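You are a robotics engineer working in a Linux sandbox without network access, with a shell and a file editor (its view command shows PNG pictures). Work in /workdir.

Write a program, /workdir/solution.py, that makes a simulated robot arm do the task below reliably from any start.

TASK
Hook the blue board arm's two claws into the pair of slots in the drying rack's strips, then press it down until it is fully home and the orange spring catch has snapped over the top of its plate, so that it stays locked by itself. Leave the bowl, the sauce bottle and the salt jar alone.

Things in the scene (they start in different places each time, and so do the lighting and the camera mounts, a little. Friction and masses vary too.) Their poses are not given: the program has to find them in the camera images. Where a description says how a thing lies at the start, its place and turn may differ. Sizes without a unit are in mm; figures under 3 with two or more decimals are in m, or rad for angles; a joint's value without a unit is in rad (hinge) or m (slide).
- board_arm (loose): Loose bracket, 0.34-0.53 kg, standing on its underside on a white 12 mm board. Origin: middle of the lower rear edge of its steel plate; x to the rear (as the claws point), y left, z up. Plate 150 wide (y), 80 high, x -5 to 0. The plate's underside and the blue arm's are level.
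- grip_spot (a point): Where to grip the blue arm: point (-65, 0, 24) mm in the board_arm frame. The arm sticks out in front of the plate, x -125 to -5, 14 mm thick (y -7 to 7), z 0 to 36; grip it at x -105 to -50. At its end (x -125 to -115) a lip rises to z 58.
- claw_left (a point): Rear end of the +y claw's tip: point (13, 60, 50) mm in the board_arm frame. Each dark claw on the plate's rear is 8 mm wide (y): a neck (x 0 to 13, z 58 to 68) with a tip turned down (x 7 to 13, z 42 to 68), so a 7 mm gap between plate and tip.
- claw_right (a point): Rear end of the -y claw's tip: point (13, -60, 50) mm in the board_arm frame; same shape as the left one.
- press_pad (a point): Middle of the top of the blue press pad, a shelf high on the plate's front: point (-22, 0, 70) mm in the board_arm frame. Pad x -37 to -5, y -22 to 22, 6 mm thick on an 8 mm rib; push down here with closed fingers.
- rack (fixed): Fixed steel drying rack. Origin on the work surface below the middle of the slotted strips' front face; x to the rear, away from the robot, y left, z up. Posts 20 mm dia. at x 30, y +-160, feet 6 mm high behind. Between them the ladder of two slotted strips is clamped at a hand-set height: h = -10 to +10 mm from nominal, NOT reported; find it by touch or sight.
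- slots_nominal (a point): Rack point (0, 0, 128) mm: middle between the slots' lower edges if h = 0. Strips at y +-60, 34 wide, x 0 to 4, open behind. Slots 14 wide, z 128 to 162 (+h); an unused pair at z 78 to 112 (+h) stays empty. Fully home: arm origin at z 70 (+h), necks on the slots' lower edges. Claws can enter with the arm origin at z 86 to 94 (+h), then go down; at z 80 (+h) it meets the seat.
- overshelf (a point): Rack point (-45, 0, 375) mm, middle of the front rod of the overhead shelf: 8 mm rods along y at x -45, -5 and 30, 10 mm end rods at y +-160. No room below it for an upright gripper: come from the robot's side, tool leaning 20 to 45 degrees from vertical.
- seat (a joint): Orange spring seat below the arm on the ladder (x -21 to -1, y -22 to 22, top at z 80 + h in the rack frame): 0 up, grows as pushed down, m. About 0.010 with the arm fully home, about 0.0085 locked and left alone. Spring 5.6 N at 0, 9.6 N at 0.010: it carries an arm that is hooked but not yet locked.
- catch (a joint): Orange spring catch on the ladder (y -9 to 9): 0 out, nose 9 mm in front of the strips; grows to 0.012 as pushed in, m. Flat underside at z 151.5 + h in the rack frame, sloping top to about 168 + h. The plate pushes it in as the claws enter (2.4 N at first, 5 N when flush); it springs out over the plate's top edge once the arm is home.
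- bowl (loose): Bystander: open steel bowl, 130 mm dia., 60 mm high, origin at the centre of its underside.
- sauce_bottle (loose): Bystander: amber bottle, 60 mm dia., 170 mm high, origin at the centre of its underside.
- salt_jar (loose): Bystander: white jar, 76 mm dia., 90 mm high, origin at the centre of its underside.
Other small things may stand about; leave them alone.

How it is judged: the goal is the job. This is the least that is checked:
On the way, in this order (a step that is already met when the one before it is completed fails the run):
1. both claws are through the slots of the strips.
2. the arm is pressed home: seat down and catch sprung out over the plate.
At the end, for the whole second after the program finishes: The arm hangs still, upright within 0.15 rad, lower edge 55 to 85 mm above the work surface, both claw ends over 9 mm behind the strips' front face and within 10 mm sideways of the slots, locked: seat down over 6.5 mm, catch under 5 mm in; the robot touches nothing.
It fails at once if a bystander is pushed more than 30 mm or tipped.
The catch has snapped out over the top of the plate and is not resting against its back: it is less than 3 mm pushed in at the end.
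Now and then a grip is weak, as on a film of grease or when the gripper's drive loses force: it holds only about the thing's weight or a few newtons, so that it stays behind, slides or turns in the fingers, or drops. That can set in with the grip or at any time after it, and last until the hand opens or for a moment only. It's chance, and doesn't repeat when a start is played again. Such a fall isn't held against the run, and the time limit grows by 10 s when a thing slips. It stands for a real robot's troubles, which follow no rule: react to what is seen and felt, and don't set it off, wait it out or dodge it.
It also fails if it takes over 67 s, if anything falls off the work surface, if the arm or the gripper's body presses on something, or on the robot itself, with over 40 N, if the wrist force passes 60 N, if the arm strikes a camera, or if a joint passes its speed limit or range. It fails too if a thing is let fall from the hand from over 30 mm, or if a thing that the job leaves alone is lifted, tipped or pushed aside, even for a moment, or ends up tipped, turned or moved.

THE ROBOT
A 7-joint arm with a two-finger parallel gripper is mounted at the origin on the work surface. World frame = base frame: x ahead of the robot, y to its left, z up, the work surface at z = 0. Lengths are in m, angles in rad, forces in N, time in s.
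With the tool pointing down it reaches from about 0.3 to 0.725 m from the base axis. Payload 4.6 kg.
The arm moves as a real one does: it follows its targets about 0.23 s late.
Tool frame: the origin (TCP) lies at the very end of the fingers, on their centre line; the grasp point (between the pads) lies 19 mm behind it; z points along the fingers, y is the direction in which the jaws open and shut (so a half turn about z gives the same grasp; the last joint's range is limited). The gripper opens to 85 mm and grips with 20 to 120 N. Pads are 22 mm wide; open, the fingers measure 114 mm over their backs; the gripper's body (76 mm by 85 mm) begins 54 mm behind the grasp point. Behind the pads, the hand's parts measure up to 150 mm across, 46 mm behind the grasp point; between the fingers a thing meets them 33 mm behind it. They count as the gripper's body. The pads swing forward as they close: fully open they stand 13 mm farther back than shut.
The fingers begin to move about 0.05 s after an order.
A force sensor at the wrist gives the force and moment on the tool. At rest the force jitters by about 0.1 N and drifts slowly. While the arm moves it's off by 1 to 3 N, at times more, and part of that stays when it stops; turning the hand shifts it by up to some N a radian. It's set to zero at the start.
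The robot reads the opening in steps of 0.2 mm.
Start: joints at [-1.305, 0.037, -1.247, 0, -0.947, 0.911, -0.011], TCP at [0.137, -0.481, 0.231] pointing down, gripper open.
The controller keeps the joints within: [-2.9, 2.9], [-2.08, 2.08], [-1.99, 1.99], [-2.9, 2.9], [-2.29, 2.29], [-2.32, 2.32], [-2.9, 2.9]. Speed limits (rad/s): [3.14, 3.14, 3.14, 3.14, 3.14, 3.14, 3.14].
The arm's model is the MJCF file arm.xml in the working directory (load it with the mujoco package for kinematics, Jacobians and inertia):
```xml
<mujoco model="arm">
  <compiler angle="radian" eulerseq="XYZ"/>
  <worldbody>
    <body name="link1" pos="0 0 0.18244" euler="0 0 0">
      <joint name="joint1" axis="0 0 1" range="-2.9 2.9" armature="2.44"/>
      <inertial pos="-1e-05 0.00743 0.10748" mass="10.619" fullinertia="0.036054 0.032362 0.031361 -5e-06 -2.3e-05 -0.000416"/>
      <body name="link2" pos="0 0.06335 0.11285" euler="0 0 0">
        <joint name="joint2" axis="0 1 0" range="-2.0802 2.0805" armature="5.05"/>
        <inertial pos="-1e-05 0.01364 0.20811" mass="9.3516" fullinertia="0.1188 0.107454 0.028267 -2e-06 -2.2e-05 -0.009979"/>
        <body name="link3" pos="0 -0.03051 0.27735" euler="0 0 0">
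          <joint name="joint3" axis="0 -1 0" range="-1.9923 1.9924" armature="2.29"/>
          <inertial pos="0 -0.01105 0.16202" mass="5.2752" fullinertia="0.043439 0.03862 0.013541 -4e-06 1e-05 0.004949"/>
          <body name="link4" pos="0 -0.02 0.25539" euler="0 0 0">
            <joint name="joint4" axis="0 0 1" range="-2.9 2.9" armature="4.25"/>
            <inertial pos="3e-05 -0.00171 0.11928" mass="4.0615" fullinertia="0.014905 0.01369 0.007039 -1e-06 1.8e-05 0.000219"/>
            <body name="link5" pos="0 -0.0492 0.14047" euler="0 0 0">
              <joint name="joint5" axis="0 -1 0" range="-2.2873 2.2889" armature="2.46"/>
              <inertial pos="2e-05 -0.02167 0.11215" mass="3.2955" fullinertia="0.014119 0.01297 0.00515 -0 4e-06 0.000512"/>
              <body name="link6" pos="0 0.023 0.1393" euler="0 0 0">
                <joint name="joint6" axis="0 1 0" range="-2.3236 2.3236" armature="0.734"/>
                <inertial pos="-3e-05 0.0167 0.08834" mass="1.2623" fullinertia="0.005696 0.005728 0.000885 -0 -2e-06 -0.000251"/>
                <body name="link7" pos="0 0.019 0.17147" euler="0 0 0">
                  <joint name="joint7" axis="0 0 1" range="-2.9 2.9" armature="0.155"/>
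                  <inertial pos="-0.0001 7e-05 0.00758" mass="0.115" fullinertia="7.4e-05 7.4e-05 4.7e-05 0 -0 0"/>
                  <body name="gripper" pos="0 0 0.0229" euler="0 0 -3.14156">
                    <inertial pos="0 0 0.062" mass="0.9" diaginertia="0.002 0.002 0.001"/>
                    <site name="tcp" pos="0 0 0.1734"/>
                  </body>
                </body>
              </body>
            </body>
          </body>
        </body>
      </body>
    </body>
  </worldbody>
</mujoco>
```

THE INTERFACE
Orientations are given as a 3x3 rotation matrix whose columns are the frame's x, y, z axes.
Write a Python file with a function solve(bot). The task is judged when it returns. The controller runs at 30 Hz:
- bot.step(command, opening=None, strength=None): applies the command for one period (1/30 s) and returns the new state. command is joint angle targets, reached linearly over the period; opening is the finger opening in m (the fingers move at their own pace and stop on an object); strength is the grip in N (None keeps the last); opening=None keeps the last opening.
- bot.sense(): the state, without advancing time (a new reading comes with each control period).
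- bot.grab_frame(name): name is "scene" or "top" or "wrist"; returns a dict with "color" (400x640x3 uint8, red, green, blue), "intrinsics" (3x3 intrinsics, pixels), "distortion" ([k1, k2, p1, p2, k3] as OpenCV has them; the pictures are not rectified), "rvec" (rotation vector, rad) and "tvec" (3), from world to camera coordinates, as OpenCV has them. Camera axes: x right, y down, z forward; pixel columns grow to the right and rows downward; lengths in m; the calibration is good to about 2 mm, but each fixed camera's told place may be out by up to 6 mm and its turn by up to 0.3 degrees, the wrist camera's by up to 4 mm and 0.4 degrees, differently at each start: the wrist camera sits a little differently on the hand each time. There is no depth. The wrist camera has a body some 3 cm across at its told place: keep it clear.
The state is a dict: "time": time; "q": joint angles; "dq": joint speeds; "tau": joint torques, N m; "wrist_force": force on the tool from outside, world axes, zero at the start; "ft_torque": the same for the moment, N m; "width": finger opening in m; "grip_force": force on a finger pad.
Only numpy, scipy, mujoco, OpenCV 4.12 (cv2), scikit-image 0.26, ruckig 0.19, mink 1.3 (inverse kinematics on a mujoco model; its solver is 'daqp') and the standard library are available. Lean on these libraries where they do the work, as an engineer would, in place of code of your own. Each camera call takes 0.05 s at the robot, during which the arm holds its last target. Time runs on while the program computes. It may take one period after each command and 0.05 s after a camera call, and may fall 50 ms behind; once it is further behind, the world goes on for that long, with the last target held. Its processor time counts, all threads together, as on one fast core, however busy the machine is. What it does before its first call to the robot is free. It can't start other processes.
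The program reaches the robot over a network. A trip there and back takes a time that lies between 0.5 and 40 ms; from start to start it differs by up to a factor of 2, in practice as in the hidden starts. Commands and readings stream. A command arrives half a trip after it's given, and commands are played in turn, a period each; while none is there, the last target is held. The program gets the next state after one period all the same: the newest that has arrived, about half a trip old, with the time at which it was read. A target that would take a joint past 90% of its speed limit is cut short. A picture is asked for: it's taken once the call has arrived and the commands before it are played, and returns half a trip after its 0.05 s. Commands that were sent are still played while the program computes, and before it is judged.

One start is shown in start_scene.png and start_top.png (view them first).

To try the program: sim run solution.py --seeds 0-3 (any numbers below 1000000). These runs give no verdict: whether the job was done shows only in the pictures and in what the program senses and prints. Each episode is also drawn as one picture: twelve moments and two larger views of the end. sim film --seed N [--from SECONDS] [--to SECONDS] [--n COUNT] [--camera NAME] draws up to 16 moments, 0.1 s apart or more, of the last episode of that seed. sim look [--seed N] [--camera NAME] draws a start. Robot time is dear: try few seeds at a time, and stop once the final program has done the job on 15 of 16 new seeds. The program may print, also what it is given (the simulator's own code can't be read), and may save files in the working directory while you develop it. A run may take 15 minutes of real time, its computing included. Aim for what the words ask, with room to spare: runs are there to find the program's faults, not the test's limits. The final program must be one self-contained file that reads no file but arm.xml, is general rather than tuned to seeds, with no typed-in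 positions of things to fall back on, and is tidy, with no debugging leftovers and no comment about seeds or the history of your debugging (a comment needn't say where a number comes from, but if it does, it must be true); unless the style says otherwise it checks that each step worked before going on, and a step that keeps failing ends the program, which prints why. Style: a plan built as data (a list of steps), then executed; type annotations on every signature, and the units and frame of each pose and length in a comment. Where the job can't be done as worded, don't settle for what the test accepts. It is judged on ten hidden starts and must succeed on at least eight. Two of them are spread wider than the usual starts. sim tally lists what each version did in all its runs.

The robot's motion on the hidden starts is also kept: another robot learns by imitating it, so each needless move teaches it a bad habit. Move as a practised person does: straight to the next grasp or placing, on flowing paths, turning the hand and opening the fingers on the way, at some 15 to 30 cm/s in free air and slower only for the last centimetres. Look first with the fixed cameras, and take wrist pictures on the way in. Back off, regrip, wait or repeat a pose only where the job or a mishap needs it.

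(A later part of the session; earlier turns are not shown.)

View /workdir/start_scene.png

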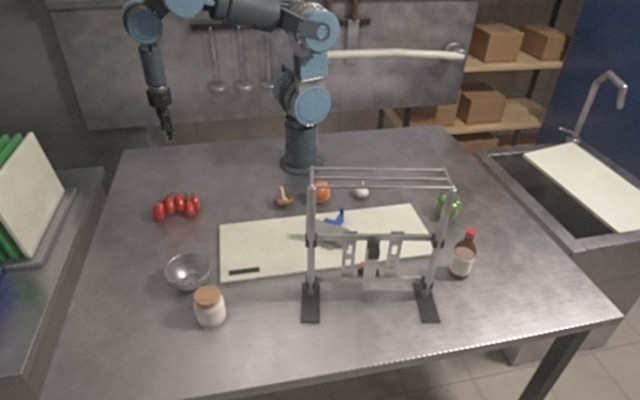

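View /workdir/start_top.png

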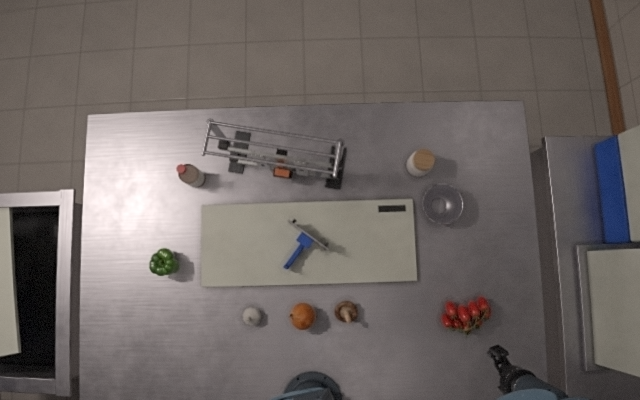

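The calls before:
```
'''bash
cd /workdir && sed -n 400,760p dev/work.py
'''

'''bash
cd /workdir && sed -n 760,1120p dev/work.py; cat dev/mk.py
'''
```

```text
            frames = self.placed(trial, picture.camera, hand)
            return picture.pixels(np.concatenate([apply(frames[s], l.points) for s, l in zip(shapes, lines)]))

        for stage, reach in enumerate((0, min(search, 10), min(search, 6), 4, 3, 2) if search else (4, 3, 2)):
            if stage in (0, 2):
                frames = self.placed(change, picture.camera, hand)
                lines = [picture.outline(s, frames[s], [o for o in frames.items() if o[0] is not s] + blockers)
                         for s in shapes]
                line = joined(lines)
                if len(line.points) < 20:
                    return 0.0
                slope = approx_fprime(change, lambda trial: (project(trial) * line.normals).sum(1), 1e-6)
                share = 1 / np.bincount(line.edges)[line.edges].clip(5)
            pixels = project(change)
            if reach:
                target, found = picture.nearest_edges(line, pixels, reach)
            else:
                target, found = pixels + picture.best_shift(line, pixels, search)[0], np.ones(len(pixels), bool)
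            miss = ((target - pixels) * line.normals).sum(1) + slope @ change
            for _ in range(4):
                left = miss - slope @ change
                weight = found * share / EDGE_NOISE ** 2 / (1 + (left / (0.4 * (reach or 100))) ** 2)
                if reach > 4:
                    weight *= np.where(line.looks == STEEL, 0.1, 1.0)
                information = prior + slope.T @ (weight[:, None] * slope)
                change = np.linalg.solve(information, slope.T @ (weight * miss))
        agreed = found & (np.abs(miss - slope @ change) < 1.5)
        quality = float(np.average(agreed, weights=EDGE_TRUST[line.looks]))
        if quality >= least:
            self.camera_error, self.rack = self.camera_error + change[CAMERA_PART], self.rack + change[RACK_PART]
            self.bracket = self.bracket @ nudge(change[BRACKET_PART])
            self.covariance = inv(information)
        return quality

    def search(self, picture: Picture, guesses: Sequence[Array], spread: Array, hand: Array,
               blockers: Sequence[tuple[Shape, Array]]) -> bool:
        """Find the bracket anew, within `spread` of one of `guesses` (m, framed like `self.bracket`)."""
        def view(scene: Scene) -> tuple[Array, list[tuple[Shape, Array]]]:
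            frames = scene.placed(np.zeros(17), picture.camera, hand)
            return frames[BRACKET], [(LADDER, frames[LADDER])] + [(s, inv(picture.camera) @ at) for s, at in blockers]

        def refine(scene: Scene) -> float:
            for reach in (36, 16, 8, 0):
                scene.forget(BRACKET_PART, spread)
                quality = scene.fit(picture, [BRACKET], reach, hand, blockers, least=0.0)
            return (1 + quality) / 2 * blue_overlap(picture, *view(scene))

        trials = [copy.deepcopy(self) for _ in guesses]
        for trial, guess in zip(trials, guesses):
            trial.bracket = guess
        trials.sort(key=lambda scene: -match(picture, *view(scene)))
        scores = []
        for trial in trials[:20]:
            scores.append(refine(trial))
            if len(scores) >= 3 and max(scores) > 0.7:
                break
        print("  search", np.round(scores, 2), (coords(trials[np.argmax(scores)].bracket) * [1e3, 1e3, 1e3, 57.3, 57.3, 57.3]).round(1))  #DBG
        if max(scores) < 0.52:
            return False
        self.bracket = trials[np.argmax(scores)].bracket
        self.forget(BRACKET_PART, spread / 4)
        self.fit(picture, [BRACKET], 0, hand, blockers)
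        return True

    def attach(self, hand: Array) -> None:
        """The fingers have closed at `hand` (m, world frame); they centre and square the arm."""
        x, _, z, _, pitch, _ = coords(inv(hand) @ self.bracket)
        self.bracket, self.held = pose((x, 0, z), pitch=pitch), True
        self.loosen(BRACKET_PART, np.array([1 * MM, 0, 0.5 * MM, 0, 0.3 * DEG, 0]))
        self.forget(slice(8, 13, 2), np.array([0.3 * MM, 0.2 * DEG, 0.2 * DEG]))  # y, roll, yaw

    def detach(self, hand: Array) -> None:
        """The fingers open at `hand` (m, world frame)."""
        if self.held:
            self.bracket, self.held = hand @ self.bracket, False

    def survey(self, picture: Picture) -> None:
        """Find the standing bracket and the rack in the top camera's picture."""
        grey = picture.planes[STEEL]
        darkness = 1 - grey / (cv2.morphologyEx(grey, cv2.MORPH_CLOSE, np.ones((25, 25))) + 1)
        ridges = np.abs(grey - cv2.medianBlur(grey, 5)) / picture.level
        x, y, yaw = best_placing([picture.plan_view(picture.tint(BLUE), BOARD_TOP + 0.055)], BRACKET_KERNELS)
        self.bracket = pose((x, y, BOARD_TOP), yaw)
        x, y, yaw = best_placing([picture.plan_view(np.clip(darkness / 0.4, 0, 1), 0.006),
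                                  picture.plan_view(np.clip(ridges / 0.05, 0, 1), SHELF_Z),
                                  picture.plan_view(np.clip(picture.tint(ORANGE), 0, 0.4), SEAT_Z)], RACK_KERNELS)
        self.rack = np.array([x, y, 0, yaw])
        self.forget(CAMERA_PART, CAMERA_SPREAD / 100)
        self.forget(RACK_PART, RACK_SPREAD * [1, 1, 0.01, 1])
        quality = min(self.fit(picture, [BRACKET], 4, least=0.4), self.fit(picture, [LADDER, FEET], 3, least=0.4))
        print("survey", round(quality, 2), coords(self.bracket).round(3), self.rack.round(3))  #DBG
        self.forget(CAMERA_PART, CAMERA_SPREAD)
        self.forget(BRACKET_PART, STANDING_SPREAD)
        self.forget(RACK_PART, RACK_SPREAD)
        shared = np.zeros((17, 2))  # the top camera's own error shifts both things alike
        shared[BRACKET_PART][:2], shared[RACK_PART][:2] = self.bracket[:2, :2].T, np.eye(2)
        self.covariance += shared @ shared.T * (8 * MM) ** 2
        if quality < 0.3:
            raise Mishap("the top camera does not show the bracket and the rack")


# ---------------------------------------------------------------------------- motion

class Robot:
    """Moves the hand frame along curves, by differential inverse kinematics."""

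    def __init__(self, bot: Any) -> None:
        model = mujoco.MjModel.from_xml_path("arm.xml")
        self.model, self.data = model, mujoco.MjData(model)
        self.configuration = mink.Configuration(model)
        self.reach = mink.FrameTask("tcp", "site", position_cost=1.0, orientation_cost=0.3)
        self.posture = mink.PostureTask(model, np.array([0, 1, 2, 1.5, 1, 1, 0]) * 1e-3, gain=0.01)
        self.posture.set_target(np.array([0, 0, -1.4, 0, -1.4, 0, 0]))
        self.limits = [mink.ConfigurationLimit(model, gain=0.3, min_distance_from_limits=0.02),
                       mink.VelocityLimit(model, {model.joint(i).name: 1.2 for i in range(model.njnt)})]
        self.bot, self.state = bot, bot.sense()
        self.configuration.update(self.state["q"])
        self.target = self.hand  # commanded hand pose, m, world frame
        self.speed = 0.0  # m/s along the path
        self.opening = self.state["width"]  # m
        self.force_zero = np.zeros(3)  # N, world axes

    @property
    def hand(self) -> Array:
        """Measured hand pose, m, world frame."""
        self.data.qpos[:] = self.state["q"]
        mujoco.mj_kinematics(self.model, self.data)
        tcp = np.eye(4)
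        tcp[:3, :3], tcp[:3, 3] = self.data.site_xmat[0].reshape(3, 3), self.data.site_xpos[0]
        return tcp @ inv(TCP)

    @property
    def force(self) -> Array:
        """Force on the tool since the last taring, N, world axes."""
        return self.state["wrist_force"] - self.force_zero

    @property
    def moment(self) -> float:
        """Moment on the tool about the jaw axis, N m; the held bracket's weight adds to it."""
        return float(self.hand[:3, 1] @ self.state["ft_torque"])

    @property
    def lean(self) -> float:
        """Angle of the tool from vertical, rad; positive with the fingertips ahead."""
        return LEAN - coords(self.hand)[4]

    def tare(self) -> None:
        self.force_zero = np.array(self.state["wrist_force"])

    def arrived(self) -> bool:
        return bool(np.linalg.norm((self.hand - self.target)[:3, 3]) < 1.5 * MM)

    def picture(self, name: str) -> Picture:
        frame = self.bot.grab_frame(name)
        self.state = self.bot.sense()
        return Picture(frame)

    def command(self, hand: Array) -> None:
        """Aim at a hand pose (m, world frame) for one period."""
        self.target = hand
        self.reach.set_target(mink.SE3.from_matrix(hand @ TCP))
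        for _ in range(2):
            velocity = mink.solve_ik(self.configuration, [self.reach, self.posture], PERIOD, "daqp", 1e-7,
                                     limits=self.limits)
            self.configuration.integrate_inplace(velocity, PERIOD)
        self.state = self.bot.step(self.configuration.q, self.opening, GRIP_FORCE)

    def stop(self) -> None:
        """Make where the hand is its target, so that the lagging arm does not press on."""
        self.speed = 0.0
        self.command(self.hand)

    def hold(self, seconds: float, until: Callable[[], bool]) -> None:
        """Keep the present target for `seconds`, or less if `until` comes true."""
        for _ in range(round(seconds / PERIOD)):
            if until():
                return
            self.command(self.target)

    def follow(self, path: Callable[[Array], Sequence[Array]], speed: float, end_speed: float,
               watch: Callable[[float, float], bool]) -> None:
        """Follow a Bezier curve at `speed` (m/s), arriving at `end_speed` (m/s).

        `path` turns the starting hand pose into the curve's other control poses (m, world frame).
        It is asked anew each period, so the curve tracks the estimates. `watch` is given the
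        distance covered and the curve's length (m), and stops the hand by returning True.
        """
        def controls() -> Array:
            rows = np.array([coords(frame) for frame in (start, *path(start))])
            rows[:, 3] = np.unwrap(rows[:, 3])
            return rows

        start = self.target
        points, grid = controls(), np.linspace(0, 1, 200)
        steps = np.diff(BPoly(points[:, None], [0, 1])(grid), axis=0) * [1, 1, 1, 0.2, 0.2, 0.2]
        arc = np.r_[0, np.cumsum(np.linalg.norm(steps, axis=1) + 1e-9)]  # m; a radian counts as 0.2 m
        timing, now, then = ruckig.Ruckig(1, PERIOD), ruckig.InputParameter(1), ruckig.OutputParameter(1)
        now.current_position, now.current_velocity = [0.0], [self.speed]
        now.target_position, now.target_velocity = [arc[-1]], [end_speed]
        now.max_velocity, now.max_acceleration, now.max_jerk = [speed], [0.7], [6.0]
        moving = True
        while moving:
            moving = timing.update(now, then) == ruckig.Result.Working
            then.pass_to_input(now)
            done, self.speed = (then.new_position[0], then.new_velocity[0]) if moving else (arc[-1], end_speed)
            points += 0.3 * (controls() - points)
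            at = BPoly(points[:, None], [0, 1])(np.interp(done, arc, grid))
            self.command(pose(at[:3], *at[3:]))
            if watch(done, arc[-1]):
                return self.stop()


# ---------------------------------------------------------------------------- the job

def nothing() -> None:
    """Default for a step's callbacks."""


@dataclass(frozen=True)
class Step:
    """One entry of a plan: set the fingers, follow a path, wait, check."""
    name: str
    path: Optional[Callable[[Array], Sequence[Array]]] = None  # see Robot.follow
    speed: float = 0.25  # m/s
    end_speed: float = 0.0  # m/s, carried into the next step
    opening: Optional[float] = None  # m
    looks: Sequence[tuple[float, Callable[[], Any]]] = ()  # where on the path (m; negative: from its end) to look
    force_limit: float = 14.0  # N since the last taring that counts as running into something
    guard: Callable[[], Optional[bool]] = nothing  # each period on the path: True ends it, or raises a Mishap
    wait: float = 0.0  # s, at most
    until: Callable[[], Optional[bool]] = nothing  # True ends the wait
    check: Callable[[], None] = nothing  # raises a Mishap if the step has not worked


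def require(condition: bool, why: str, kind: type[Mishap] = Mishap) -> None:
    if not condition:
        raise kind(why)


def raised(frame: Array, height: float) -> Array:
    """A pose (m, world frame) moved straight up by `height` (m)."""
    return pose((0, 0, height)) @ frame


def backed(hand: Array, distance: float) -> Array:
    """A hand pose (m, world frame) drawn back along the fingers by `distance` (m)."""
    return hand @ pose(-distance * TOOL_AXIS)


def resting(middle: Array, yaw: float, pitch: float) -> Array:
    """Bracket pose (m, world frame) that touches the board, with MIDDLE over the world point `middle` (m)."""
    turned = pose(yaw=yaw, pitch=pitch)
    turned[:3, 3] = np.r_[(middle - apply(turned, MIDDLE))[:2], BOARD_TOP - apply(turned, BRACKET.points)[:, 2].min()]
    return turned


class Job:
    """Builds plans from what has been seen, and carries them out."""

    def __init__(self, bot: Any) -> None:
        self.robot, self.scene = Robot(bot), Scene()
        self.camera = inv(self.robot.hand) @ self.robot.picture("wrist").camera  # as told, m, hand frame
        self.gripped = np.eye(4)  # bracket pose just after the grip, m, hand frame
        self.grip_height = 0.0  # hand's world z at the grip, m
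        self.moment_error: Optional[float] = None  # N m that the empty hand reads, over the sine of its lean
        self.rack_sightings = 0  # wrist pictures in a row that agree with the rack's estimate
        self.failures: Counter[str] = Counter()

    # ------------------------------------------------------------ where things are

    @property
    def bracket(self) -> Array:
        """Bracket pose, m, world frame."""
        return self.robot.hand @ self.scene.bracket if self.scene.held else self.scene.bracket

    @property
    def at_ladder(self) -> Array:
        """x, y, z (m) and yaw, pitch, roll (rad) of the bracket in the ladder frame."""
        return coords(inv(self.scene.ladder) @ self.bracket)

    @property
    def felt(self) -> Array:
        """Force on the tool since the last taring, N, ladder axes."""
        return self.scene.ladder[:3, :3].T @ self.robot.force

    def hooked(self) -> bool:
        """Whether both claw tips are through their slots and down behind the strips."""
        tips = apply(inv(self.scene.ladder) @ self.bracket, [(0.010, 0.06, 0.042), (0.010, -0.06, 0.042)])
        return bool((tips[:, 0] > 0.004).all() and (abs(abs(tips[:, 1]) - 0.06) < 0.007).all()
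                    and (abs(tips[:, 2] - 0.118) < 0.010).all())

    def astride(self) -> bool:
        """Whether the open fingers are round the arm, near the planned grasp."""
        offset = coords(inv(self.bracket @ GRASP) @ self.robot.hand)
        return bool(abs(offset[1]) < 0.012 and np.linalg.norm(offset[:3]) < 0.03 and abs(offset[3:]).max() < 14 * DEG)

    def hand_at(self, x: float, z: float) -> Array:
        """Hand pose (m, world frame) that holds the bracket upright at x, z (m, ladder frame)."""
        return self.scene.ladder @ pose((x, 0, z)) @ inv(self.scene.bracket)

    def away_from_rack(self, frame: Array, excess: float) -> Array:
        """A pose (m, world frame) moved towards the robot's side of the rack by `excess` (m), if that is positive."""
        return pose(-max(excess, 0.0) * self.scene.ladder[:3, 0]) @ frame

    def clear_of_rack(self, hand: Array) -> bool:
        """Whether gripper, wrist and camera keep clear of the rack at a hand pose (m, world frame)."""
        balls = apply(inv(self.scene.ladder) @ raised(hand, self.scene.rack[2]) @ TCP, HAND_BALLS[:, :3])
        return bool((KEEP_OUT.distance(balls) > HAND_BALLS[:, 3]).all())

    def grasp(self) -> Optional[Array]:
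        """The planned grasp, or else the nearest usable one on the arm's end; hand pose, m, bracket frame."""
        pitch = coords(self.bracket)[4]
        options = [GRASP] if pitch < 15 * DEG else []
        options += [pose(END_GRASP, pitch=LEAN - lean - pitch)
                    for lean in np.arange(max(30 * DEG - pitch, -20 * DEG), 46 * DEG, 3 * DEG)]
        return next((option for option in options
                     if all(self.clear_of_rack(backed(self.bracket @ option, d)) for d in (0, 0.04, 0.08))), None)

    # ------------------------------------------------------------ looking

    def snapshot(self) -> tuple[Picture, Array, list[tuple[Shape, Array]]]:
        """A wrist picture, and the hand's and the fingers' poses (m, world frame) when it was taken."""
        picture = self.robot.picture("wrist")
        hand = picture.camera @ inv(self.camera)
        return picture, hand, [(fingers(self.robot.state["width"]), hand @ TCP)]

    def confirm_bracket(self) -> None:
        require(self.look_at_bracket(), "the bracket is not where it was seen")

    def look_at_bracket(self) -> bool:
        picture, hand, blockers = self.snapshot()
        quality = self.scene.fit(picture, [BRACKET], 32, hand, blockers)
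        print("  bracket", round(quality, 2), (coords(self.bracket) * [1e3, 1e3, 1e3, 57.3, 57.3, 57.3]).round(1))  #DBG
        return quality >= MATCHED

    def find_in_hand(self, picture: Picture, hand: Array, blockers: Sequence[tuple[Shape, Array]]) -> bool:
        """Find the bracket between the pads; `hand` and `blockers` in m, world frame."""
        pinched = [(-0.058, 0.025), (-0.065, 0.042), (-0.085, 0.025), (-0.09, 0.048), (-0.11, 0.02), (-0.115, 0.045),
                   (-0.135, 0.03)]  # x, z of the grasp point, m, bracket frame
        guesses = [inv(pose((x, 0, z), pitch=-turn * DEG)) for x, z in pinched for turn in range(-20, 91, 10)]
        return self.scene.search(picture, guesses, SLIP_SPREAD, hand, blockers)

    def confirm_grip(self, picture: Picture, hand: Array, blockers: Sequence[tuple[Shape, Array]]) -> None:
        """Check that the bracket sits as it was gripped; `hand` and `blockers` in m, world frame."""
        scene = self.scene
        scene.loosen(BRACKET_PART, CREEP_SPREAD)
        quality = scene.fit(picture, [BRACKET], 11, hand, blockers)
        if quality < MATCHED:
            require(scene.search(picture, [scene.bracket], SLIP_SPREAD, hand, blockers), "the bracket has slipped", Slip)
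        moved = apply(scene.bracket, BRACKET.points) - apply(self.gripped, BRACKET.points)
        print("  grip", round(quality, 2), round(np.linalg.norm(moved, axis=1).max() * 1e3, 1), end="")  #DBG
        require(np.linalg.norm(moved, axis=1).max() < 3.5 * MM, "the bracket has shifted in the fingers", Slip)

    def look_at_grip(self) -> None:
        self.confirm_grip(*self.snapshot())

    def look_at_rack(self) -> None:
        picture, hand, blockers = self.snapshot()
        self.confirm_grip(picture, hand, blockers)
        if not self.rack_sightings:
            self.scene.loosen(RACK_PART, RACK_SPREAD)
```

```text
            self.scene.loosen(RACK_PART, RACK_SPREAD)
        quality = self.scene.fit(picture, [LADDER, FEET], 0 if self.rack_sightings else 35, hand, blockers, least=0.6)
        self.rack_sightings = self.rack_sightings + 1 if quality >= 0.6 else 0
        print("  rack", round(quality, 2), (self.scene.rack * [1e3, 1e3, 1e3, 57.3]).round(1), (self.at_ladder[:3] * 1e3).round(1))  #DBG

    def catch_is_out(self, picture: Picture) -> bool:
        """Whether the catch's nose shows orange in front of the plate's top edge."""
        nose = np.array([(x, y, 0.153) for x in (-0.0072, -0.0062) for y in (-0.005, 0, 0.005)])  # m, ladder frame
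        pixels = picture.pixels(apply(self.scene.placed(np.zeros(17), picture.camera, np.eye(4))[LADDER], nose))
        print("  catch", sample(picture.tint(ORANGE), pixels[None]).round(2))  #DBG
        return bool(np.median(sample(picture.tint(ORANGE), pixels[None])) > TINTED)

    def find_bracket(self) -> None:
        """Find the bracket wherever it has come to rest."""
        picture, hand, blockers = self.snapshot()
        self.robot.tare()
        last = coords(self.bracket)
        pixels = np.argwhere(picture.tint(BLUE)[::4, ::4] > TINTED)[:, ::-1] * 4
        require(len(pixels) > 20, "the wrist camera does not show the bracket")
        guesses = [self.bracket, self.scene.ladder @ pose((0, 0, SEAT_Z))]
        for turn, pitch in itertools.product(range(-60, 61, 12), (-30, -15, 0, 15, 30, 45, 60, 73, 88)):
            height = apply(resting(np.zeros(3), 0, pitch * DEG), MIDDLE)[2]
            middle = picture.on_plane(pixels.mean(0), height)[0]
            guesses.append(resting(middle, last[3] + turn * DEG, pitch * DEG))
        require(self.scene.search(picture, guesses, LOOSE_SPREAD, hand, blockers), "the bracket's pose is unclear")

    # ------------------------------------------------------------ guards and checks

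    def note_empty_hand(self) -> None:
        require(self.robot.arrived(), "the hand has not reached the arm")
        if self.moment_error is None:
            self.moment_error = self.robot.moment / np.sin(self.robot.lean)
        self.robot.tare()

    def gripping(self) -> bool:
        return self.robot.state["grip_force"] > GRIP_FORCE / 2

    def arm_between_pads(self) -> bool:
        return 0.009 < self.robot.state["width"] < 0.018

    def loaded(self) -> bool:
        """Whether the bracket's weight is on the hand."""
        return self.moment_error is not None and self.robot.moment - self.moment_error * np.sin(self.robot.lean) > 0.15

    def check_free(self) -> None:
        require(not self.loaded(), "the bracket has snagged on a finger", Slip)

    def take_hold(self) -> None:
        require(self.arm_between_pads(), "the fingers have not closed on the arm")
        self.scene.attach(self.robot.hand)
        self.gripped, self.grip_height = self.scene.bracket, self.robot.hand[2, 3]
        self.guard_grip()
        picture, hand, blockers = self.snapshot()
        quality = self.scene.fit(picture, [BRACKET], 24, hand, blockers)
        print("  hold", round(quality, 2), (coords(inv(self.scene.bracket)) * [1e3, 1e3, 1e3, 57.3, 57.3, 57.3]).round(1))  #DBG
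        require(quality >= MATCHED, "the bracket is not where it was gripped", Slip)
        self.gripped = self.scene.bracket

    def guard_grip(self) -> None:
        require(self.arm_between_pads(), "the bracket has dropped", Slip)
        require(self.gripping(), "the grip has lost its force", Slip)

    def guard_load(self) -> None:
        self.guard_grip()
        if self.robot.hand[2, 3] > self.grip_height + 3 * MM:
            require(self.loaded(), "the bracket's weight has left the hand", Slip)

    def check_lined_up(self) -> None:
        require(self.rack_sightings >= 2, "the wrist camera did not find the slots")
        self.robot.tare()

    def guard_entry(self) -> bool:
        self.guard_grip()
        return self.felt[0] < -11

    def check_through(self) -> None:
        self.look_at_grip()
        print("  through", (self.at_ladder[:3] * 1e3).round(1), self.felt.round(1))  #DBG
        require(self.at_ladder[0] > -3 * MM, "the claws have not gone through the slots")

    def guard_press(self) -> bool:
        self.guard_grip()
        return self.felt[2] > (16 if self.at_ladder[2] < HOME_Z + 0.7 * MM else 23)

    def check_home(self) -> None:
        self.robot.stop()
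        print("  home", (self.at_ladder[:3] * 1e3).round(1), self.felt.round(1))  #DBG
        picture, hand, blockers = self.snapshot()
        if not self.catch_is_out(picture):
            self.confirm_grip(picture, hand, blockers)
            raise Mishap("the catch has not snapped over the plate")

    def check_released(self) -> None:
        require(self.robot.state["width"] > 0.02, "the fingers have not opened")
        self.scene.detach(self.robot.hand)
        self.robot.tare()

    def check_locked(self) -> None:
        picture, hand, blockers = self.snapshot()
        self.scene.loosen(BRACKET_PART, SLIP_SPREAD / 4)
        found = self.scene.fit(picture, [BRACKET], 16, hand, blockers) >= MATCHED
        print("  locked", found, (self.at_ladder * [1e3, 1e3, 1e3, 57.3, 57.3, 57.3]).round(1))  #DBG
        require(found and self.hooked() and self.catch_is_out(picture), "the bracket has not stayed locked")

    # ------------------------------------------------------------ plans

    def plan_pick(self, grasp: Array) -> list[Step]:
        """Steps that end with the bracket gripped at `grasp` (hand pose, m, bracket frame)."""
        def above(distance: float) -> Array:
            return backed(self.scene.bracket @ grasp, distance)

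        def swing(start: Array) -> list[Array]:
            if not far:
                return [above(0.12), above(0.11), above(0.075)]
            half = (coords(start) + coords(above(0.2))) / 2
            half[:2] *= 0.52 / np.hypot(*half[:2])  # m from the base axis: bends the path round the robot
            return [pose(half[:3], *half[3:]), above(0.2), above(0.2), above(0.08)]

        far = np.linalg.norm((above(0) - self.robot.hand)[:3, 3]) > 0.28
        approach = [
            Step("reach over the bracket", swing, speed=0.3 if far else 0.18, end_speed=0.12, opening=OPEN,
                 looks=[(-0.04, self.look_at_bracket)]),
            Step("come down round the arm", lambda start: [above(0.035), above(0.015), above(0)], speed=0.15,
                 looks=[(-0.06, self.confirm_bracket)],
                 wait=0.8, until=self.robot.arrived, check=self.note_empty_hand),
        ] if not self.astride() else [
            Step("settle round the arm", lambda start: [above(0)], speed=0.08, opening=OPEN,
                 wait=0.8, until=self.robot.arrived, check=self.note_empty_hand),
        ]
        return approach + [Step("grip the arm", opening=0.0, wait=0.8, until=self.gripping, check=self.take_hold)]

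    def lift_off(self, start: Array) -> Array:
        """First control pose of a lift from hand pose `start`: up, and out from under the seat (m, world frame)."""
        nearest = apply(inv(self.scene.ladder) @ start @ self.scene.bracket, BRACKET.points)[:, 0].max()
        return self.away_from_rack(raised(start, 0.05), min(nearest + 0.045, 0.05))

    def plan_hook(self, in_front: bool) -> list[Step]:
        """Steps that put the held bracket's claws through the slots; `in_front` if it is at the slots already."""
        def carry(start: Array) -> list[Array]:
            x, _, z, *_ = coords(inv(self.scene.ladder) @ start @ self.scene.bracket)
            if in_front:
                return [self.hand_at(x, max(z, ENTRY_Z))] * 2 + [self.hand_at(-0.08, ENTRY_Z)] * 2
            turn_in = self.hand_at(np.clip(x, -0.13, -0.095), ENTRY_Z + 0.004)
            return [self.lift_off(start), turn_in, turn_in, self.hand_at(-0.065, ENTRY_Z + 0.004)]

        return [
            Step("draw back from the slots", carry, speed=0.08, guard=self.guard_grip, force_limit=25) if in_front else
            Step("carry to the rack", carry, speed=0.22, end_speed=0.06, guard=self.guard_load, force_limit=25,
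                 looks=[(0.025, self.look_at_grip)]),
            Step("line up with the slots", lambda start: [self.hand_at(x, ENTRY_Z) for x in (-0.045, -0.033, -0.02)],
                 speed=0.06, end_speed=0.02, guard=self.guard_load,
                 looks=[(mark, self.look_at_rack) for mark in (-0.042, -0.026, -0.010)],
                 check=self.check_lined_up),
            Step("put the claws through", lambda start: [self.hand_at(-0.015, ENTRY_Z), self.hand_at(FLUSH_X, ENTRY_Z)],
                 speed=0.02, guard=self.guard_entry, wait=0.25,
                 until=lambda: self.at_ladder[0] > -2.2 * MM or self.guard_entry(), check=self.check_through),
        ]

    def plan_press(self) -> list[Step]:
        """Steps that press the held, hooked bracket home and leave it."""
        def down(start: Array) -> list[Array]:
            z = coords(inv(self.scene.ladder) @ start @ self.scene.bracket)[2]
            return [self.hand_at(FLUSH_X, z), self.hand_at(FLUSH_X, z), self.hand_at(FLUSH_X, HOME_Z + 0.002)]

        return [
            Step("lower onto the seat", down, speed=0.025, end_speed=0.01, guard=self.guard_press, force_limit=36,
                 check=lambda: require(self.felt[2] < 23, "the claws catch on the slots' edges")),
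            Step("press home", lambda start: [self.hand_at(FLUSH_X, HOME_Z - 0.004)], speed=0.01,
                 guard=self.guard_press, force_limit=36, wait=0.3, until=self.guard_press, check=self.check_home),
            self.let_go(),
            Step("leave the bracket", lambda start: [backed(start, 0.06)], speed=0.2, check=self.check_locked),
        ]

    def let_go(self, opening: float = OPEN) -> Step:
        """The step that opens the fingers to `opening` (m)."""
        return Step("let go", opening=opening, wait=0.8, until=lambda: self.robot.state["width"] > 0.6 * opening,
                    check=self.check_released)

    def set_down(self, floor: float) -> Step:
        """The step that lowers the hand until the bracket rests, at most to world z = `floor` (m)."""
        def sink(start: Array) -> list[Array]:
            return [raised(start, min(floor - start[2, 3], -MM))]

        return Step("set the bracket down", sink, speed=0.012, guard=lambda: self.robot.force[2] > 7, force_limit=25)

    def plan_righting(self, grasp: Array) -> list[Step]:
        """Steps that stand a toppled bracket up, gripped at `grasp` (hand pose, m, bracket frame).

        It is turned sideways, where the hand has room to lean. If even that lean is not enough,
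        it is laid on its claws there, to be gripped again from a better side.
        """
        spot = apply(self.scene.ladder, (-0.19, 0, 0))  # m, world frame
        yaw = np.arctan2(spot[1], spot[0]) + np.copysign(65 * DEG, spot[1])
        tilt = max(LEAN - coords(grasp)[4] - 60 * DEG, 0.0)
        goal = resting(spot, yaw, tilt if tilt < 14 * DEG else ON_CLAWS)  # bracket pose, m, world frame

        def turn_over(start: Array) -> list[Array]:
            end = goal @ inv(self.scene.bracket)
            high = raised(end, 0.18 - end[2, 3])
            return [self.lift_off(start), pose(high[:3, 3], *coords(start)[3:]), high, high, raised(end, 0.008)]

        return [Step("turn the bracket over", turn_over, speed=0.18, guard=self.guard_grip, force_limit=25,
                     wait=0.3, until=self.robot.arrived, check=self.robot.tare),
                self.set_down((goal @ grasp)[2, 3] - 0.018), self.let_go(WIDE), *self.plan_find()]

    def plan_shed(self) -> list[Step]:
        """Steps that free the hand of a bracket that hangs in it anyhow, and find it again."""
        steps = [self.set_down(BOARD_TOP + 0.025), self.let_go(WIDE)]
        if not self.scene.held:
            steps.append(Step("slide out from under the lip", lambda start: [start @ pose((0.02, 0, 0))], speed=0.03,
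                              guard=lambda: np.linalg.norm(self.robot.force) > 10, force_limit=25))
        return steps + self.plan_find()

    def plan_put_down(self) -> list[Step]:
        """Steps that get a bracket that has shifted in the fingers onto the board."""
        x, _, _, _, pitch, _ = self.at_ladder
        aloft = apply(self.bracket, BRACKET.points)[:, 2].min() > BOARD_TOP + 0.006
        if pitch > 30 * DEG and not aloft:
            return self.plan_shed()
        standing = pose(np.r_[self.bracket[:2, 3], BOARD_TOP], coords(self.robot.hand)[3])  # bracket, m, world frame
        standing = self.away_from_rack(standing, (x + 0.12) * aloft)
        turn = np.clip(coords(self.scene.bracket)[4], -10 * DEG, 10 * DEG)
        end = standing @ pose(inv(self.scene.bracket)[:3, 3], pitch=-turn)  # hand, m, world frame
        gap = BOARD_TOP + 0.006 - apply(end @ self.scene.bracket, BRACKET.points)[:, 2].min()
        near = raised(end, gap if aloft else self.robot.hand[2, 3] - end[2, 3])

        def descend(start: Array) -> list[Array]:
            return [raised(near, max(start[2, 3] - near[2, 3], 0.0))] * 2 + [near]

        steps = [Step("bring the bracket down", descend, speed=0.12, guard=lambda: self.robot.force[2] > 9,
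                      force_limit=20, wait=0.3, until=self.robot.arrived, check=self.robot.tare)]
        if pitch > 30 * DEG:
            return steps + self.plan_shed()
        return steps + [self.set_down(end[2, 3] - 0.003), self.let_go(), self.see_nearby()]

    def plan_find(self) -> list[Step]:
        """Steps that take the open hand up to where the wrist camera finds the bracket."""
        def rise(start: Array) -> list[Array]:
            further = 0.03 * self.failures["look for the bracket"]
            view = backed(pose(np.r_[self.bracket[:2, 3], 0.05], coords(start)[3]) @ GRASP, 0.14 + further)
            view = self.away_from_rack(view, (inv(self.scene.ladder) @ view)[0, 3] + 0.14 + further)
            return [raised(backed(start, 0.04), 0.03), raised(view, 0.01), view]

        return [Step("look for the bracket", rise, speed=0.18, opening=WIDE, force_limit=25,
                     looks=[(mark, self.check_free) for mark in (0.045, 0.07, -MM)],
                     wait=0.5, until=self.robot.arrived, check=self.find_bracket)]

    def plan_from_rest(self) -> list[Step]:
        """The plan for a bracket that has been seen and is not in the hand."""
        grasp = self.grasp()
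        require(grasp is not None and abs(coords(self.bracket)[5]) < 40 * DEG, "the bracket lies where it cannot be gripped")
        if grasp is not GRASP:
            return self.plan_pick(grasp) + self.plan_righting(grasp)
        x, y, z, *_ = self.at_ladder
        hook = [] if self.hooked() else self.plan_hook(in_front=x > -0.025 and abs(y) < 0.01 and z > 0.06)
        return self.plan_pick(grasp) + hook + self.plan_press()

    def plan_after(self, mishap: Mishap) -> list[Step]:
        """The plan that makes good a mishap, from what the fingers and the wrist camera now say."""
        robot, scene = self.robot, self.scene
        robot.stop()
        robot.hold(0.4, nothing)
        pinched, slipped = scene.held and self.arm_between_pads(), isinstance(mishap, Slip)
        x, _, z, *_ = self.at_ladder
        if pinched and not slipped and abs(coords(self.gripped)[4]) < 5 * DEG and x > -0.07 and z > 0.06:
            self.rack_sightings = 0
            return ([] if self.hooked() else self.plan_hook(in_front=True)) + self.plan_press()
        robot.tare()
        if not pinched:
            return self.plan_shed() if slipped and self.loaded() else [self.let_go(WIDE), *self.plan_find()]
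        if not self.find_in_hand(*self.snapshot()):
            return self.plan_shed()
        return [self.let_go(), self.see_nearby()] if self.hooked() else self.plan_put_down()

    def see_nearby(self) -> Step:
        return Step("see how the bracket stands", wait=0.3, check=self.find_nearby)

    def find_nearby(self) -> None:
        """Find the bracket close to where it was let go."""
        picture, hand, blockers = self.snapshot()
        x, y, _, yaw, _, _ = coords(self.bracket)
        guesses = [self.bracket, pose((x, y, BOARD_TOP), yaw), self.scene.ladder @ pose((0, 0, SEAT_Z))]
        require(self.scene.search(picture, guesses, LOOSE_SPREAD / 2, hand, blockers) and self.astride(),
                "the bracket has not stayed between the fingers")

    # ------------------------------------------------------------ execution

    def execute(self, step: Step) -> None:
        """Carry out one step; raises a Mishap if it does not work."""
        robot, looks = self.robot, list(step.looks)

        def watch(done: float, length: float) -> bool:
            if step.guard():
                return True
            require(np.linalg.norm(robot.force) < step.force_limit, "the hand has run into something")
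            if looks and done >= looks[0][0] + length * (looks[0][0] < 0):
                looks.pop(0)[1]()
            return False

        if step.opening is not None:
            robot.opening = step.opening
        if step.path:
            robot.follow(step.path, step.speed, step.end_speed, watch)
        robot.hold(step.wait, step.until)
        step.check()

    def run(self) -> None:
        """Execute plans until the bracket is locked; raises a Mishap if a step keeps failing."""
        self.scene.survey(self.robot.picture("top"))
        plan = self.plan_from_rest()
        while True:
            try:
                for step in plan:
                    print(round(self.robot.state["time"], 2), step.name)  #DBG
                    self.execute(step)
            except Mishap as mishap:
                print(f"{self.robot.state['time']:.1f} s, {step.name}: {mishap}")
                self.failures[step.name] += 1
                require(self.failures[step.name] < MAX_FAILURES, f"'{step.name}' keeps failing: {mishap}")
                plan = self.plan_after(mishap)
                continue
            if step.check == self.check_locked:
                return
            plan = self.plan_from_rest()


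def solve(bot: Any) -> None:
    np.set_printoptions(suppress=True, linewidth=200)  #DBG
    job = Job(bot)
    try:
        job.run()
        print("The bracket is home and the catch is out over its plate.")
    except Mishap as mishap:
        job.robot.stop()
        job.robot.hold(0.3, nothing)
        print(f"Giving up: {mishap}")
"""Builds dev/run.py: solution.py plus a recorder (and optional fault injection code)."""
import sys
src=open('/workdir/dev/work.py').read()
extra=open(sys.argv[1]).read() if len(sys.argv)>1 else ''
open('/workdir/dev/run.py','w').write(src+'''
import pickle,time
_solve=solve
class Rec:
    def __init__(s,b): s.b=b;s.log=[];s.frames=[]
    def sense(s): return s.b.sense()
    def step(s,c,opening=None,strength=None):
        st=s.b.step(c,opening,strength);s.log.append((np.array(c),opening,st));return st
    def grab_frame(s,n):
        f=s.b.grab_frame(n);s.frames.append((n,f,s.b.sense()));return f
'''+extra+'''
def solve(bot):
    r=Rec(bot);name=f'/workdir/dev/logs/{time.time_ns()//1000%10**11}.pkl';print(name)
    try: _solve(r)
    finally:
        r.grab_frame('wrist');pickle.dump((r.log,r.frames),open(name,'wb'))
''')
```

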